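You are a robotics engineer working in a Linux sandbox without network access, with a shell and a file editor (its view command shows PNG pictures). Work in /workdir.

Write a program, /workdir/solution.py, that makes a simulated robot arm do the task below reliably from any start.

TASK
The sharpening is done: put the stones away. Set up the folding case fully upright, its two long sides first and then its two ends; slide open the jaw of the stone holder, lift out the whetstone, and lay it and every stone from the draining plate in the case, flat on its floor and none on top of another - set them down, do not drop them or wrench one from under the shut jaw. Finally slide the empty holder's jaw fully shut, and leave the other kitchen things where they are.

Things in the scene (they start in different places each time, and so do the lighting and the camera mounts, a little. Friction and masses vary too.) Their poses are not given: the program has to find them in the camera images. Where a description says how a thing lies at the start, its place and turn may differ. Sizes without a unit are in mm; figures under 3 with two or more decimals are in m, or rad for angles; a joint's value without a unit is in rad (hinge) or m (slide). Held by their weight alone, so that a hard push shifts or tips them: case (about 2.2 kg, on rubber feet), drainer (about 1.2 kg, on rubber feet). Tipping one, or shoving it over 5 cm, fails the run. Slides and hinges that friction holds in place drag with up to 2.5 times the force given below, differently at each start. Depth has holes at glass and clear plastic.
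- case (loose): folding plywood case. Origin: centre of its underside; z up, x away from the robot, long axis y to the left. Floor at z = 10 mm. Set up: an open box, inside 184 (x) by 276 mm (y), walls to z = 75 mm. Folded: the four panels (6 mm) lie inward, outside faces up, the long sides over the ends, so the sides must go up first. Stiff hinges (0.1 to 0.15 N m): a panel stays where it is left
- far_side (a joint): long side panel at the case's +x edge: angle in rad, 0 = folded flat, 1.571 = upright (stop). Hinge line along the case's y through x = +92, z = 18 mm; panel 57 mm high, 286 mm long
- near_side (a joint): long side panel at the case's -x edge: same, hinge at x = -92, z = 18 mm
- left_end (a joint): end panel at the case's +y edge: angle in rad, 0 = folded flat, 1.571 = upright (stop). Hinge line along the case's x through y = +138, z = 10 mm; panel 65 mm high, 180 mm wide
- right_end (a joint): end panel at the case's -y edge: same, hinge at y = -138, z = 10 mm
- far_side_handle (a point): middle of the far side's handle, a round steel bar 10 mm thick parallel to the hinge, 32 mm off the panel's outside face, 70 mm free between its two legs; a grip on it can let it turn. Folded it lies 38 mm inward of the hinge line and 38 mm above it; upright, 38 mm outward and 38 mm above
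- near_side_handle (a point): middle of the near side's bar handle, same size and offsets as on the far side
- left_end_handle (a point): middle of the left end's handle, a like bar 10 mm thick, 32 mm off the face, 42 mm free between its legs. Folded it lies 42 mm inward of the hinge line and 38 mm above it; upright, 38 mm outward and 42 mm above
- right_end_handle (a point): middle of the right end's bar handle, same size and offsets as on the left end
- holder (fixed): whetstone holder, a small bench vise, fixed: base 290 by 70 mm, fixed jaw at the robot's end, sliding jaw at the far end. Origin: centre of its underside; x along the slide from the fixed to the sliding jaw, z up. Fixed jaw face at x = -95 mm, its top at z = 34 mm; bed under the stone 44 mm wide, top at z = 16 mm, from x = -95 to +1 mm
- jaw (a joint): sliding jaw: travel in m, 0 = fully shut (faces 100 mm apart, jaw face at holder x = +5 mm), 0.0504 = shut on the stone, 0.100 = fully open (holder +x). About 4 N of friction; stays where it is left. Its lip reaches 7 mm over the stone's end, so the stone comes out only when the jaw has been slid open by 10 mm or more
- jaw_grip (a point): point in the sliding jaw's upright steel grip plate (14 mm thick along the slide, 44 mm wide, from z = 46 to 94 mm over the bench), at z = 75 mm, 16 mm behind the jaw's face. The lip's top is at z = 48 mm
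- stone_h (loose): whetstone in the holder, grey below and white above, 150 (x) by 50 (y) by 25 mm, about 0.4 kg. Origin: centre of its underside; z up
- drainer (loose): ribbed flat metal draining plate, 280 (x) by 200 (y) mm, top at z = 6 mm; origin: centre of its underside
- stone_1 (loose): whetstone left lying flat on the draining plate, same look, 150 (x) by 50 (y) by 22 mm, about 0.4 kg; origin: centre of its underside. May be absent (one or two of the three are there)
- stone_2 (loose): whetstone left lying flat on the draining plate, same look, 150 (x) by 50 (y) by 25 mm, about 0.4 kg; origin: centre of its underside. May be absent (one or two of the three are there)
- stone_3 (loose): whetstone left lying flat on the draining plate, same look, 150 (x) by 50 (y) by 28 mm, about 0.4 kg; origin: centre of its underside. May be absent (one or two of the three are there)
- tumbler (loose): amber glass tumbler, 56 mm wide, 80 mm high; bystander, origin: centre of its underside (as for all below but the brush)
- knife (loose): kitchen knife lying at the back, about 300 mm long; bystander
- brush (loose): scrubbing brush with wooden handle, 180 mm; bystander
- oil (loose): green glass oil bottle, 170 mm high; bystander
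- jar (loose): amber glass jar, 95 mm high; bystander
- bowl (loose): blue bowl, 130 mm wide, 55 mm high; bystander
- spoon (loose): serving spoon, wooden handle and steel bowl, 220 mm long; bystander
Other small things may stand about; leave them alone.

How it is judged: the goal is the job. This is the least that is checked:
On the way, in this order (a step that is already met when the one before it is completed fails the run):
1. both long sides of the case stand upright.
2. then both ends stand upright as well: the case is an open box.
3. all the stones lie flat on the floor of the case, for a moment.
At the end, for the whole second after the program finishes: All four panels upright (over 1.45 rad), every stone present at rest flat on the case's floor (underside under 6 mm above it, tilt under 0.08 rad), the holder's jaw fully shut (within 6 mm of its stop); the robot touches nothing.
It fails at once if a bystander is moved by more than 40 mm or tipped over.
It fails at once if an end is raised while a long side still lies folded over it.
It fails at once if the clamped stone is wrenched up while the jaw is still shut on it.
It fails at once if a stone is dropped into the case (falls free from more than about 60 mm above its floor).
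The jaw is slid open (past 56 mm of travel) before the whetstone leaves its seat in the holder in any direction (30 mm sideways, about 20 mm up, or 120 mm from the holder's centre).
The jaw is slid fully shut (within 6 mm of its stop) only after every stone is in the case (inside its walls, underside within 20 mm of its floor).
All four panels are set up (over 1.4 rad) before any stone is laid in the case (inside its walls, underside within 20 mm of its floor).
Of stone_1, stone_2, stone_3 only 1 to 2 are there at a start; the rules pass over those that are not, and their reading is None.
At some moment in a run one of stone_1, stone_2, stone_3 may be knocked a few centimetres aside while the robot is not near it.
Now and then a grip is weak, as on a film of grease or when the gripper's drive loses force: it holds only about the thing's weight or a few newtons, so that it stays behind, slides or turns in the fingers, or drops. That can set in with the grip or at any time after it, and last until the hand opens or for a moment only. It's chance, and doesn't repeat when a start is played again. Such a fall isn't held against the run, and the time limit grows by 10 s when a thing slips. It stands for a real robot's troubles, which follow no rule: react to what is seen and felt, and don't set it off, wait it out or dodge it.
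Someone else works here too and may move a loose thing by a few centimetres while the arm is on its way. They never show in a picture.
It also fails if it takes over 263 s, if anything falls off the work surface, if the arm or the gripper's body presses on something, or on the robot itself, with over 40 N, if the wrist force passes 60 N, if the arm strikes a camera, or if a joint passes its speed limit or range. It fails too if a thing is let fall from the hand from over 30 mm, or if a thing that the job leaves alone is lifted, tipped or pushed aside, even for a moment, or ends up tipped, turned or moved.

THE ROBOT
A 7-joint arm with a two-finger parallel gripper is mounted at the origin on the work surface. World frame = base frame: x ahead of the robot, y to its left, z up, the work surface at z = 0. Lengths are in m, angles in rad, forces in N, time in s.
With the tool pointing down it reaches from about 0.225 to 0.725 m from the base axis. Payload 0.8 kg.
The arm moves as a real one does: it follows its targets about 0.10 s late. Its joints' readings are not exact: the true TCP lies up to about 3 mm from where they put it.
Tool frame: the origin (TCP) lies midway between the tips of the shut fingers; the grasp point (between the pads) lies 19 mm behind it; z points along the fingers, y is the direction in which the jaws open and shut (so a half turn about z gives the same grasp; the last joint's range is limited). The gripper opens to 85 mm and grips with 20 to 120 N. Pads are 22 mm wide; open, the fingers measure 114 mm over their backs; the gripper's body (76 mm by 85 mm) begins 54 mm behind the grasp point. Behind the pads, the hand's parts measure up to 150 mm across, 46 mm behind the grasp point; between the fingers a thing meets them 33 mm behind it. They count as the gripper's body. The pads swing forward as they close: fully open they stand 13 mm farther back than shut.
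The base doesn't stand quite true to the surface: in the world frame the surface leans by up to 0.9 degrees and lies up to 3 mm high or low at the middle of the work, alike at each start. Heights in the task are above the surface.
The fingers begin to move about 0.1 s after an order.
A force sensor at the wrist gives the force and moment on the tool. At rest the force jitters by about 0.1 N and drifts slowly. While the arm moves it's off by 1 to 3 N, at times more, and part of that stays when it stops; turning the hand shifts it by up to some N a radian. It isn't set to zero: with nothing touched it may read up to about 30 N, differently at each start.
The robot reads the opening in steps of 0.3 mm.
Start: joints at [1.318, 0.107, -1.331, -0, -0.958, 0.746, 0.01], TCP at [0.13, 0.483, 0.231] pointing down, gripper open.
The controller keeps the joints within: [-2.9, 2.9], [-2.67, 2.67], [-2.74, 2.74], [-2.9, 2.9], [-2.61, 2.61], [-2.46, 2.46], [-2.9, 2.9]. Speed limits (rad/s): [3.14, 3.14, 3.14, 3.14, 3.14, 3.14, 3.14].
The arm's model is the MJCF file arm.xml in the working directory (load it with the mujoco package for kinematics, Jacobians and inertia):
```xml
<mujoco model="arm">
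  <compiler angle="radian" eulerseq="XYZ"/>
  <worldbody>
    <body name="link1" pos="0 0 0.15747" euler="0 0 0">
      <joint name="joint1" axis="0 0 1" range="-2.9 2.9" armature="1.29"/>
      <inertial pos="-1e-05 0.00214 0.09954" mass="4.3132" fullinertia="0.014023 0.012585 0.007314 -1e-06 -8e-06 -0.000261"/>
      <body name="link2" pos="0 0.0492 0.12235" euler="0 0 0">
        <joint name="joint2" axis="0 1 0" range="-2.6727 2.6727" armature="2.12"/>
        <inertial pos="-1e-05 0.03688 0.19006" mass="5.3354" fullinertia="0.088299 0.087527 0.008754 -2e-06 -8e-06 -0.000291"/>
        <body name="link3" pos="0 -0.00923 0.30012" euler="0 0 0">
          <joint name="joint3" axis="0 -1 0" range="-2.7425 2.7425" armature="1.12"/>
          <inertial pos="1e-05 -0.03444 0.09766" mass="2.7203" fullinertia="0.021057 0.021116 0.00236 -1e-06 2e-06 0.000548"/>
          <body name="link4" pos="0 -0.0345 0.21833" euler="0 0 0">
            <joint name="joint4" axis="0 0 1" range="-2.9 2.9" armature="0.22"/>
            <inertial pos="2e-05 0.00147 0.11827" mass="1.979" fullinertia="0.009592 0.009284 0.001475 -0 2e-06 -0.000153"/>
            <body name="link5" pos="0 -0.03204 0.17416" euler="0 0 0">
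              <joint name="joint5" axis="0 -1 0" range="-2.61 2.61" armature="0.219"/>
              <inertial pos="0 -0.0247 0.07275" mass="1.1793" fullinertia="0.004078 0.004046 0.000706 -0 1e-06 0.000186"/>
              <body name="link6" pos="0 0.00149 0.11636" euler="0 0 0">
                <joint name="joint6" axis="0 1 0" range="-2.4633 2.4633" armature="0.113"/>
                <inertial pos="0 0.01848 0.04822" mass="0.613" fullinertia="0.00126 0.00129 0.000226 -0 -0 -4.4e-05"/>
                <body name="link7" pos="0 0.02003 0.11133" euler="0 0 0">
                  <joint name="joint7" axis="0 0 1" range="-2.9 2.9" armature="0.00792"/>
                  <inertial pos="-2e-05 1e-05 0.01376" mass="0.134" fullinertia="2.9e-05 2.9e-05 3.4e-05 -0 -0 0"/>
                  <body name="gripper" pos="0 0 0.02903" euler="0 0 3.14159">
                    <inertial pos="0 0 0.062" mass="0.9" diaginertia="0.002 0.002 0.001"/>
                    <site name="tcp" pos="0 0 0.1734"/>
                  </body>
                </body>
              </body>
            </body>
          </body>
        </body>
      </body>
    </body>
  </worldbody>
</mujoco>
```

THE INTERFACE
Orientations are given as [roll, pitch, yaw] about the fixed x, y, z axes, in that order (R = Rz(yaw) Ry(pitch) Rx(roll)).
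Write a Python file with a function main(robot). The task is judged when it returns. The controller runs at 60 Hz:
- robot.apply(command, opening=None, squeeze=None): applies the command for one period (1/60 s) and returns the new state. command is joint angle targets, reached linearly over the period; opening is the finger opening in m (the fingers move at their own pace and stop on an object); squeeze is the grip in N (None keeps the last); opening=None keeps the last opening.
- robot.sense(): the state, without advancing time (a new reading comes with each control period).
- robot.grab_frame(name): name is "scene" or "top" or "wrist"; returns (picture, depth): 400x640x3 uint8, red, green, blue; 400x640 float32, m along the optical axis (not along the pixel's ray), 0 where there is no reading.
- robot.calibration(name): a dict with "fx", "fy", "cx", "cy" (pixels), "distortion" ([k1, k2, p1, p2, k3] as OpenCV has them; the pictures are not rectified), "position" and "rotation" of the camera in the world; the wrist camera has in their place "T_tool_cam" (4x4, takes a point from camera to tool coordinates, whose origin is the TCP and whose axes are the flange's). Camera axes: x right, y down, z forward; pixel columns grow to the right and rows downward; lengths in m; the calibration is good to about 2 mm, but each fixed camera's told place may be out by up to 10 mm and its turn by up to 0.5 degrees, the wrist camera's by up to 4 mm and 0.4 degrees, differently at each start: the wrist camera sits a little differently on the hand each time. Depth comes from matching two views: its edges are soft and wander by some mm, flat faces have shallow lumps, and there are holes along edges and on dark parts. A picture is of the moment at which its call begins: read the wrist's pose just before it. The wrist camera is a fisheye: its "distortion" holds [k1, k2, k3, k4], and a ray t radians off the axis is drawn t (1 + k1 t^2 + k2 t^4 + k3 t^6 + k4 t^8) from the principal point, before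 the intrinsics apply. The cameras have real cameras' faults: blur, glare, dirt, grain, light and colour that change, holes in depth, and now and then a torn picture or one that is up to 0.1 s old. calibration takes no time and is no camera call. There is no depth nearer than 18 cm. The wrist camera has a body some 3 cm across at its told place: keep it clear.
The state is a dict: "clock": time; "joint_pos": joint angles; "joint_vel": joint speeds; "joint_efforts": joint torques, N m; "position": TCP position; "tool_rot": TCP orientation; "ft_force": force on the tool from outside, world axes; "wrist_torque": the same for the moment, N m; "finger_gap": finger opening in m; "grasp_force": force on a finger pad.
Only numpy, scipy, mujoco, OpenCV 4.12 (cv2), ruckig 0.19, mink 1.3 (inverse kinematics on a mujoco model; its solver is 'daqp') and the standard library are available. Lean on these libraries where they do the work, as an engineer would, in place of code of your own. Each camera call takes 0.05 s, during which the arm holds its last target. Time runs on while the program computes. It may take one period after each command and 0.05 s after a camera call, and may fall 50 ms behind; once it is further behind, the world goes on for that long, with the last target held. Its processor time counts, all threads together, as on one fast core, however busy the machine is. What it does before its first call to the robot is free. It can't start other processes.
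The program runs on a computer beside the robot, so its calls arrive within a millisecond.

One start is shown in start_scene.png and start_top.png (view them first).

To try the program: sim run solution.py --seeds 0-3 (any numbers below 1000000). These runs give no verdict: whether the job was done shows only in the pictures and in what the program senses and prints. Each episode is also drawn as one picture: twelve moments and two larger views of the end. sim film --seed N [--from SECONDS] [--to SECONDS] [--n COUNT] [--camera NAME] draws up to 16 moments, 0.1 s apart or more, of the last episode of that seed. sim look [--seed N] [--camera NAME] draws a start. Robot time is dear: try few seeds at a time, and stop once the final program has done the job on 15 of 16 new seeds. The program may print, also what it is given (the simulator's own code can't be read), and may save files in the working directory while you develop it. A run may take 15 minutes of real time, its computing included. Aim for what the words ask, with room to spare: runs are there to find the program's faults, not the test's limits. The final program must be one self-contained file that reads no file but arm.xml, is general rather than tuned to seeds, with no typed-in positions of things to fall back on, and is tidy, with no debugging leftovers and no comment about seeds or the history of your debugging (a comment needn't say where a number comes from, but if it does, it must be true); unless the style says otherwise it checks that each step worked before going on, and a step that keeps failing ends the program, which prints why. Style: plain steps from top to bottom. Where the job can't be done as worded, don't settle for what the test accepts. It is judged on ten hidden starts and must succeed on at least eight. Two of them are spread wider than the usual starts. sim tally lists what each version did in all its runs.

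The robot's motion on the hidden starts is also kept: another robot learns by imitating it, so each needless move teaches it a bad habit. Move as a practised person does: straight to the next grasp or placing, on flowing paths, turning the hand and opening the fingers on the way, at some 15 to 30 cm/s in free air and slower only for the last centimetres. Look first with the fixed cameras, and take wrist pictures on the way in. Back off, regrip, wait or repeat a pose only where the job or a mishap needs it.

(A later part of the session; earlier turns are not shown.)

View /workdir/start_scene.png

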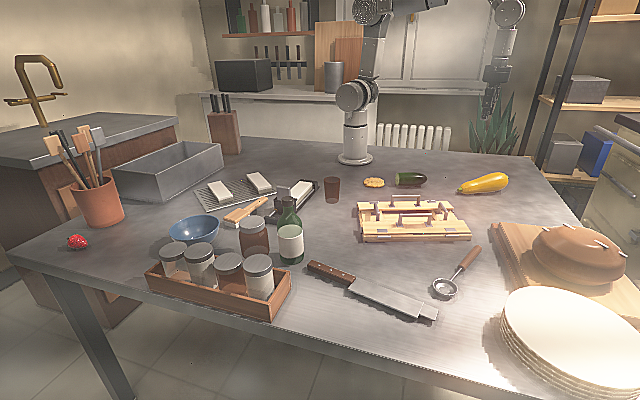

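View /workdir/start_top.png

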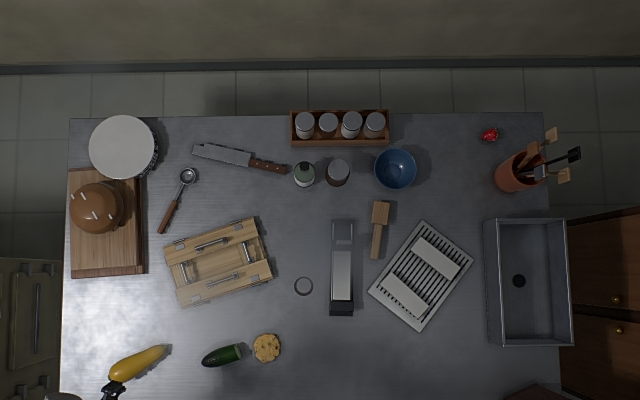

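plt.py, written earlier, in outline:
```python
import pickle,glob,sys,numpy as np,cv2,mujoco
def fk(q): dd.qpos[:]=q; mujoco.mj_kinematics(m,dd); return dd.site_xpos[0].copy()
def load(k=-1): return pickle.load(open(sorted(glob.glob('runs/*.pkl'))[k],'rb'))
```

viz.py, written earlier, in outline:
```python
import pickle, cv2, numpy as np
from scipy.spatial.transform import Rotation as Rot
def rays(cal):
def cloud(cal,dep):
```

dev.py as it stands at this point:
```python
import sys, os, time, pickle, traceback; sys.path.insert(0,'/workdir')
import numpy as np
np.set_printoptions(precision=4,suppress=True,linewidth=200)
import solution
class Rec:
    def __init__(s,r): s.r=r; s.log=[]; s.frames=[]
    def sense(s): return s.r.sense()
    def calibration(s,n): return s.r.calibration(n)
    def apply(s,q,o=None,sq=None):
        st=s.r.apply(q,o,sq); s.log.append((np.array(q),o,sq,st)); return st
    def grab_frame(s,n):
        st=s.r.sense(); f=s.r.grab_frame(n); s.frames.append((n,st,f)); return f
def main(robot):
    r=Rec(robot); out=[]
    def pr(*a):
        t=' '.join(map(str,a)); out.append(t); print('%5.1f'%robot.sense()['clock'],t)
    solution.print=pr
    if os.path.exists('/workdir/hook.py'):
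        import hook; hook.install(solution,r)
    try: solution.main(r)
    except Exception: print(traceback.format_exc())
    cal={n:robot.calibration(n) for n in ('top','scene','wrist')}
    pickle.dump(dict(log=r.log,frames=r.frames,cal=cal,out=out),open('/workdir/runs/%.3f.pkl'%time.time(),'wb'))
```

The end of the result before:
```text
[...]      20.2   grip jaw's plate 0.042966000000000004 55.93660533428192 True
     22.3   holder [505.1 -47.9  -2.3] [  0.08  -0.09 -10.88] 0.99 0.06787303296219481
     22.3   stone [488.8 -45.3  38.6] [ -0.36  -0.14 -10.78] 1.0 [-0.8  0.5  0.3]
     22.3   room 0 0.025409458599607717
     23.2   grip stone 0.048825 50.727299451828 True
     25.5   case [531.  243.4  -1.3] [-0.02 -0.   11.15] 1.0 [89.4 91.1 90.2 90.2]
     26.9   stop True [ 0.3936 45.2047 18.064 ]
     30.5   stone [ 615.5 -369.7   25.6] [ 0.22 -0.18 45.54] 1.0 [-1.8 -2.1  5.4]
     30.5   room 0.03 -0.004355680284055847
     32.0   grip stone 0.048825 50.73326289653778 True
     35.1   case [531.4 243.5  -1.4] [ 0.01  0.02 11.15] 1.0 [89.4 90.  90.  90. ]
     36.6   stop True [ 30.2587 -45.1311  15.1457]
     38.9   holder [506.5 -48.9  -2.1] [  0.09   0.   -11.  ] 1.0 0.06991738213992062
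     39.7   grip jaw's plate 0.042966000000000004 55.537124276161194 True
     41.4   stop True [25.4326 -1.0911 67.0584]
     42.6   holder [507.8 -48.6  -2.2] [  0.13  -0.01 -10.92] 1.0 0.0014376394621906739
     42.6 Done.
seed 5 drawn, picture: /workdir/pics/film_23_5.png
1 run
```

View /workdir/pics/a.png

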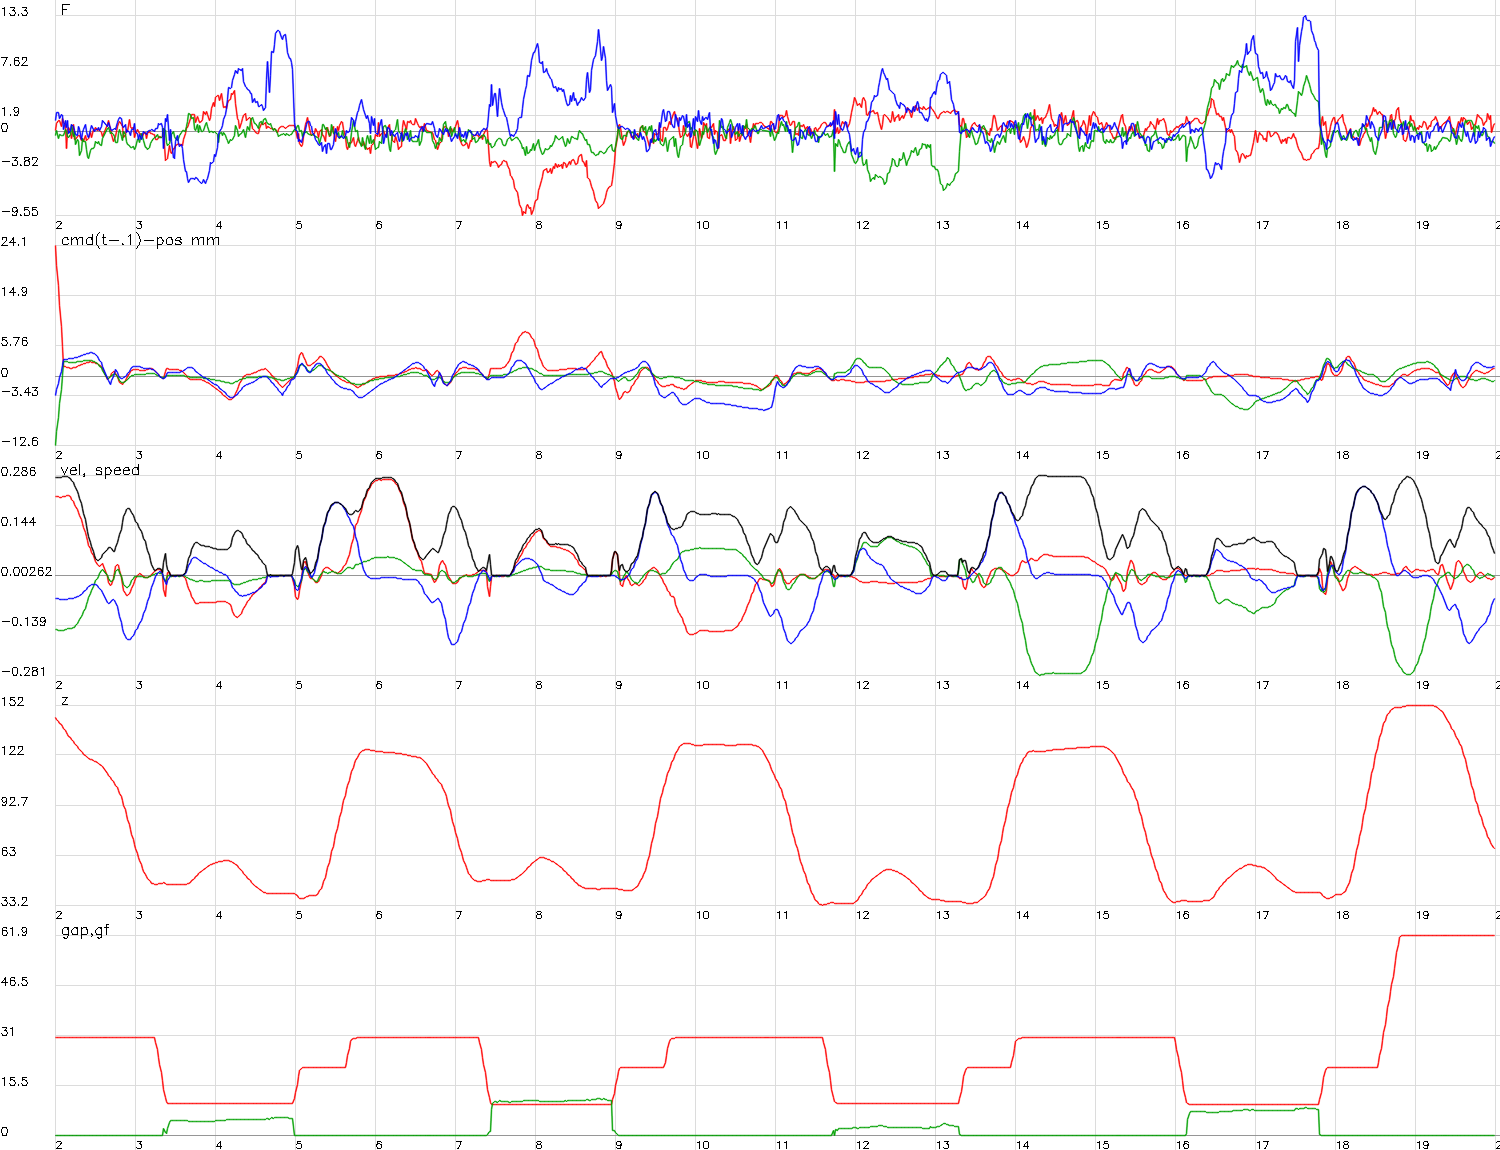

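```bash
cd /workdir; cat > fr.py <<'E'
import sys; from plt import *; from viz import col,rays,Rot
d=load(int(sys.argv[1])); rows=[]; r=rays(d['cal']['wrist'])
for t in map(float,sys.argv[2:]):
    n,s,(im,dep)=min([f for f in d['frames'] if f[0]=='wrist'],key=lambda f:abs(f[1]['clock']-t))
    T=np.eye(4); T[:3,:3]=Rot.from_euler('xyz',s['tool_rot']).as_matrix(); T[:3,3]=s['position']; T=T@d['cal']['wrist']['T_tool_cam']
    P=(r*dep[...,None])@T[:3,:3].T+T[:3,3]; rows.append(np.hstack([im[...,::-1],col(P[...,2],ok=dep>0)]))
cv2.imwrite('pics/c.png',np.vstack(rows))
E
python fr.py -1 22.3 30.5 35.1 42.6; sim run dev.py --seeds 6-9
```

View /workdir/pics/c.png

```text
seed 6: ran (51.62 s, 0.37 s of it while the program computed)
  peaks (forces smoothed over 0.04 s; joint_speed as a share of its limit): {'wrist_N': 16.4, 'joint_speed': 0.6}; upsets: ['stone_1 knocked at 19.1 s']
  printed:
      0.4 survey 0.004775125 0.005822838
      0.5 stone [ 0.464 -0.332] 0.003037418
      0.5 stone [ 0.364 -0.308] 0.004588521
      0.5 tumbler [-0.1288 -0.1444  0.    ] [-0.103  0.138  0.   ] 0.7794118
      3.0   case [591.1 155.8   3.8] [ 0.19  0.26 12.47] 0.99 [6.  7.7 0.  5.2]
      3.0   room 0.0 0.10621115904935041
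      3.7   grip handle 0.009765 2.056270055472851 True
      5.2   stop True [39.1834 -0.2088 37.1576]
      7.0   case [592.7 156.1   3.7] [ 0.22  0.19 12.71] 0.98 [90.2  7.7  0.   0. ]
      7.0   room 0.0 0.04341387525748071
      7.7   grip handle 0.010044 1.139107458293438 True
      9.2   stop True [36.0343 -0.3547 36.973 ]
     11.2   case [591.  154.3   3.5] [ 0.19  0.35 12.69] 1.0 [89.4 90.2  0.9  0. ]
     11.2   wrist offset [-0.3502  1.7398  0.    ]
     11.2   room 0.0 0.15817869264645346
     12.0   grip handle 0.010044 1.050034649670124 True
     13.5   stop True [37.4372  0.6095 40.6456]
     15.6   case [590.2 156.1   3.7] [ 0.28  0.34 12.75] 1.0 [89.4 90.2 90.   0. ]
     15.6   room 0.0 0.04362604678734155
     16.4   grip handle 0.009765 4.640131630003452 True
     17.9   stop True [38.4232  0.5016 42.3084]
     19.6   tumbler shift [0.    0.003 0.   ] 0
     19.6   holder [ 580.  -159.3    2.6] [ 0.27  0.32 -7.52] 1.0 0.05243896650765091
     20.4   grip jaw's plate 0.042966000000000004 54.31295335292816 True
     22.5   holder [ 577.7 -158.3    2.3] [ 0.1   0.28 -7.51] 0.99 0.06780481502226796
     22.5   stone [ 560.8 -156.7   43.3] [ 0.18  0.35 -7.32] 1.0 [-0.4 -0.2  0.4]
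     22.5   room 0 0.06725566453528702
     23.4   grip stone 0.048546 43.233999609947205 True
     25.8   case [590.4 156.2   3.4] [ 0.23  0.33 12.87] 1.0 [89.4 91.1 89.4 89.4]
     27.2   stop True [ 0.5147 70.8772 18.2484]
     30.5   stone [ 464.2 -326.4   33.2] [ -0.34   0.47 -88.01] 1.0 [-3.1 -0.2 -2.2]
     30.5   room 0 0.03542883381339454
     31.4   grip stone 0.048546 43.91341209411621 True
     34.3   case [589.5 156.2   3.5] [ 0.26  0.34 12.77] 1.0 [88.2 91.7 89.1 90. ]
     35.7   stop True [ 0.5955 -0.1221 18.1   ]
     38.8   stone [ 375.5 -245.    30.9] [-0.31 -0.05 72.53] 1.0 [5.6 1.3 0.1]
     38.8   room 0.015 -0.004583513556709059
     40.2   grip stone 0.048546 44.08192276954651 True
     42.7   case [590.2 156.1   3.5] [ 0.31  0.31 12.81] 1.0 [88.2 90.  89.1 90. ]
     44.2   stop True [ 15.3508 -71.1542  14.8639]
     46.5   holder [ 579.1 -159.2    2.7] [ 0.17  0.38 -7.8 ] 1.0 0.06981399434249541
     47.2   grip jaw's plate 0.042966000000000004 54.3371057510376 True
     49.1   stop False [24.8012 -1.0416 67.2696]
     50.2   holder [ 580.1 -159.2    2.5] [-0.01  0.34 -7.69] 1.0 0.001461443731443435
     50.2 Done.
seed 7: ran (42.82 s, 0.3 s of it while the program computed)
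  peaks (forces smoothed over 0.04 s; joint_speed as a share of its limit): {'wrist_N': 17.76, 'joint_speed': 0.61}; upsets: ['stone_1 knocked at 12.8 s']
  printed:
      0.3 survey 0.0039561633 0.0059781447
      0.4 stone [ 0.428 -0.324] 0.0044150497
      0.4 stone [ 0.608 -0.236] 0.011521408
      0.4 tumbler [-0.1736 -0.0858  0.    ] [-0.092  0.12   0.   ] 0.8235294
      2.9   case [580.1 152.1   1.9] [-0.05  0.01 10.74] 0.97 [ 2.6  2.6  0.  10.3]
      2.9   room 0.0 0.05166369432689618
      3.6   grip handle 0.011718000000000001 1.695467233657837 True
      5.0   stop True [37.4471 -0.4316 38.8542]
      6.8   case [581.4 151.9   1.2] [-0.16 -0.04 10.71] 1.0 [90.2  3.4  0.9  2.6]
      6.8   room 0.0 0.08213845106153553
      7.6   grip handle 0.009486 7.467811703681946 True
      9.1   stop True [38.0514 -0.4502 36.2576]
     11.1   case [580.7 153.2   1.6] [-0.09  0.37 10.7 ] 1.0 [89.4 91.1  0.9  1.7]
     11.1   wrist offset [-0.9017 -0.5037  0.    ]
     11.1   room 0.0 0.16012872071558432
     12.0   grip handle 0.010044 1.1501763761043549 True
     13.5   stop True [37.5621  0.4163 40.0624]
     15.6   case [580.7 152.5   1.2] [-0.12  0.45 10.54] 0.99 [89.4 90.2 90.   0.9]
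     15.6   room 0.0 0.07654558017825269
     16.4   grip handle 0.009765 4.475088380277157 True
     17.9   stop True [38.0531  0.4762 41.8184]
     19.4   holder [518.2 -84.6   1.6] [-0.21  0.42 -1.61] 1.0 0.052513349840951115
     20.2   grip jaw's plate 0.042966000000000004 55.31503736972809 True
     22.3   holder [516.1 -84.1   1. ] [-0.22  0.36 -1.93] 0.99 0.06782358512973323
     22.3   stone [498.5 -84.5  42. ] [-0.25  0.34 -1.96] 1.0 [0.1 0.6 0.7]
     22.3   room 0 0.01588313722232855
     23.2   grip stone 0.048825 45.95585882663727 True
     25.3   case [581.  152.7   1.5] [-0.13  0.44 10.82] 1.0 [89.4 91.1 89.4 89.4]
     26.8   stop True [ 0.6447 44.9993 18.0076]
     29.9   stone [ 371.  -302.2   29.8] [-0.59  0.23 -1.48] 1.0 [-0.8  1.6  1.2]
     29.9   room -0.03 0.009442470693148831
     31.4   grip stone 0.048825 46.48160755634308 True
     34.1   case [580.6 152.9   1.1] [-0.12  0.39 10.64] 1.0 [89.1 91.1 89.1 90. ]
     35.7   stop True [-29.5048 -44.9812  14.9313]
     37.6   holder [517.3 -85.    1.8] [-0.05  0.45 -1.64] 1.0 0.06962813840598771
     38.4   grip jaw's plate 0.042966000000000004 54.83709633350372 True
     40.2   stop False [24.6566 -0.7527 66.9247]
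     41.4   holder [518.3 -84.4   1.4] [ 0.02  0.32 -1.7 ] 1.0 0.0016292240476080914
     41.4 Done.
seed 8: ran (43.86 s, 0.39 s of it while the program computed)
  peaks (forces smoothed over 0.04 s; joint_speed as a share of its limit): {'wrist_N': 18.72, 'joint_speed': 0.6}; upsets: ['case was moved 16 mm at 2.3 s', 'stone_2 knocked at 25.6 s']
  printed:
      0.4 survey 0.004390159 0.005933131
      0.5 stone [ 0.472 -0.408] 0.0038385843
      0.5 stone [ 0.552 -0.252] 0.011412609
      0.5 tumbler [-0.179  -0.0848  0.    ] [-0.2022  0.0873  0.    ] 0.7647059
      2.9   case [554.9 192.8   1.6] [ 0.28 -0.21 18.42] 1.0 [6.  0.9 0.  0. ]
      2.9   room 0.0 0.06477860689763475
      4.0   grip handle 0.009765 2.2560393065214157 True
      5.5   stop True [37.2654  0.1661 37.7012]
      7.3   case [555.5 193.    0.9] [ 0.31 -0.15 18.65] 0.98 [90.2  0.9  0.   0. ]
      7.3   room 0.0 0.11828011074644751
      8.1   grip handle 0.009486 7.367381975054741 True
      9.6   stop True [38.6845 -0.0215 36.1164]
     11.7   tumbler shift [-0.003  0.     0.   ] 0
     11.7   case [554.1 194.    1.5] [ 0.01  0.22 18.64] 1.0 [90.2 91.1  0.   0. ]
     11.7   wrist offset [-1.1376 -0.2148  0.    ]
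     11.7   room 0.0 0.15593247060608278
     12.5   grip handle 0.009765 1.4984127972275019 True
     14.0   stop True [37.2679  0.3687 40.5129]
     16.1   case [555.4 194.5   0.6] [ 0.01  0.21 18.52] 1.0 [90.2 91.1 90.   0. ]
     16.1   room 0.0 0.0651969070445137
     16.9   grip handle 0.011718000000000001 2.041233703494072 True
     18.4   stop True [38.7434  0.9686 42.6395]
     20.1   holder [593.2 -61.7  -0.4] [-0.07  0.34 -7.  ] 1.0 0.05196258822875563
     20.9   grip jaw's plate 0.042966000000000004 54.60042357444763 True
     23.0   holder [587.9 -60.4  -0.5] [-0.05  0.26 -7.17] 0.99 0.07221815222556249
     23.0   stone [573.8 -59.9  40.6] [-0.22  0.24 -7.  ] 1.0 [-0.4  0.6  0.2]
     23.0   room 0 0.030582781161186248
     23.9   grip stone 0.048825 47.446582317352295 True
     26.0   case [555.  193.9   1.2] [ 0.    0.25 18.67] 1.0 [89.4 91.1 90.2 90.2]
     27.5   stop True [ 0.6247 44.9573 18.2447]
     31.0   stone [ 495.2 -367.    29.9] [-0.31 -0.19 68.05] 1.0 [-3.3  0.9  1.1]
     31.0   room 0 0.10265485254157868
     32.2   grip stone 0.048825 47.45387613773346 True
     35.2   case [555.9 194.5   0.8] [ 0.05  0.31 18.66] 1.0 [89.4 88.2 90.  90. ]
     36.6   stop True [  0.5115 -45.046   17.8945]
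     38.8   holder [589.3 -61.   -0.2] [-0.02  0.34 -7.18] 1.0 0.07357460396385478
     39.6   grip jaw's plate 0.042966000000000004 54.378522634506226 True
     41.3   stop True [27.1156 -0.9783 67.3349]
     42.5   holder [593.2 -61.6  -0.4] [-0.07  0.33 -7.3 ] 1.0 0.0017484567998967849
     42.5 Done.
seed 9: ran (42.73 s, 0.3 s of it while the program computed)
  peaks (forces smoothed over 0.04 s; joint_speed as a share of its limit): {'wrist_N': 19.03, 'joint_speed': 0.62}; upsets: ['case was moved 22 mm at 1.7 s']
  printed:
      0.3 survey 0.0058239736 0.0061773197
      0.4 stone [ 0.512 -0.276] 0.0043686815
      0.4 stone [ 0.608 -0.176] 0.0120785255
      0.4 tumbler [-0.073 -0.38   0.   ] [ 0.032 -0.116  0.   ] 0.7794118
      2.3   case [453.5 287.7   0.8] [ 0.22  0.11 18.82] 1.0 [7.7 6.  0.  0. ]
      2.3   room 0.0 0.33825148014977413
      3.5   grip handle 0.009765 2.0463282242417336 True
      5.0   stop True [40.808  -0.4447 35.9351]
      6.8   case [453.6 287.6   0.4] [ 0.19  0.09 18.61] 0.99 [90.2  6.9  0.9  0.9]
      6.8   room 0.0 0.172455292844794
      7.5   grip handle 0.011718000000000001 1.630854718387127 True
      8.9   stop True [35.6254 -0.0105 37.8365]
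     10.9   case [453.  284.4   0.7] [-0.28  0.07 18.81] 1.0 [90.2 91.1  0.9  0.9]
     10.9   wrist offset [0.6289 2.2172 0.    ]
     10.9   room 0.0 0.20649439593470895
     11.8   grip handle 0.009765 1.5152782201766968 True
     13.3   stop True [37.5559  0.6714 39.8546]
     15.4   case [450.8 286.1   0.2] [-0.17  0.04 18.61] 1.0 [89.4 91.1 90.   0.9]
     15.4   room 0.0 0.12770211510956583
     16.2   grip handle 0.009765 4.631962180137634 True
     17.7   stop True [38.1708  0.6404 42.5049]
     19.3   tumbler shift [-0.006 -0.006  0.   ] 0
     19.3   holder [486.   30.4   0.7] [-0.26  0.02 -0.39] 1.0 0.052682868529394106
     19.3   tumbler shift [0.006 0.    0.   ] 0
     20.3   grip jaw's plate 0.042966000000000004 56.254727840423584 True
     22.4   holder [481.9  31.4   0.9] [-0.38 -0.03 -0.57] 1.0 0.07034548615257076
     22.4   stone [466.7  29.6  41.8] [-0.46 -0.03 -0.76] 1.0 [-0.6  1.1 -0.1]
     22.4   room 0 0.03214694199435301
     23.3   grip stone 0.048825 46.37210726737976 True
     25.4   case [450.9 285.7   0.6] [-0.25 -0.   18.81] 1.0 [89.4 92.  90.2 89.4]
     26.9   stop True [ 0.6254 45.1122 18.1855]
     30.3   stone [ 504.2 -279.6   35.9] [ -0.56  -0.16 -41.78] 1.0 [-2.9  0.  -4.9]
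     30.3   room 0 0.06170906020997841
     31.3   grip stone 0.048825 46.30808472633362 True
     34.2   case [450.4 285.8   0.5] [-0.22  0.1  18.61] 1.0 [89.4 91.7 90.  90. ]
     35.6   stop True [  0.1568 -45.0876  20.9557]
     37.7   holder [483.4  30.7   0.6] [-0.25  0.03 -0.25] 1.0 0.07239198910327994
     38.5   grip jaw's plate 0.042966000000000004 55.586552023887634 True
     40.1   stop True [26.8155  0.5266 67.2363]
     41.3   holder [486.2  30.7   0.9] [-0.41 -0.02 -0.4 ] 1.0 0.0020985021394543616
     41.3 Done.
seed 6 drawn, picture: /workdir/pics/film_27_6.png
seed 7 drawn, picture: /workdir/pics/film_27_7.png
seed 8 drawn, picture: /workdir/pics/film_27_8.png
seed 9 drawn, picture: /workdir/pics/film_27_9.png
4 run
```

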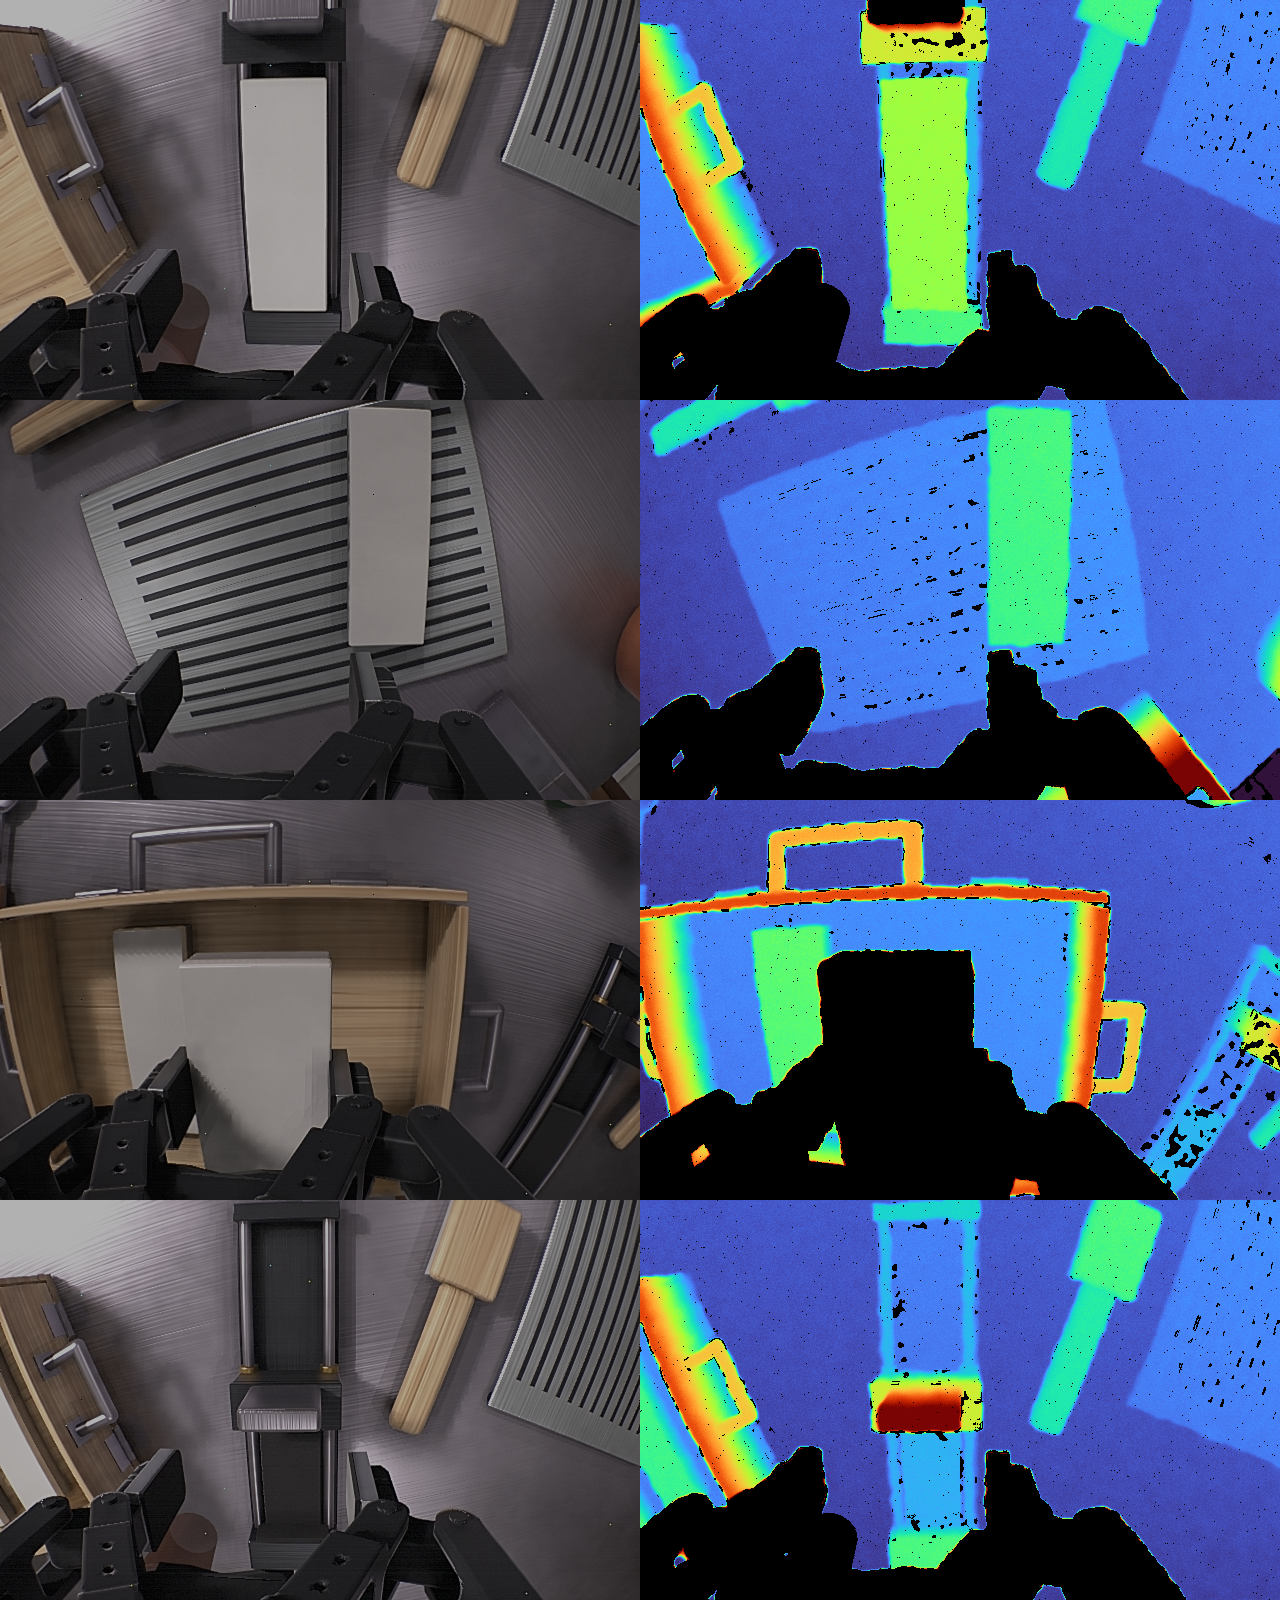

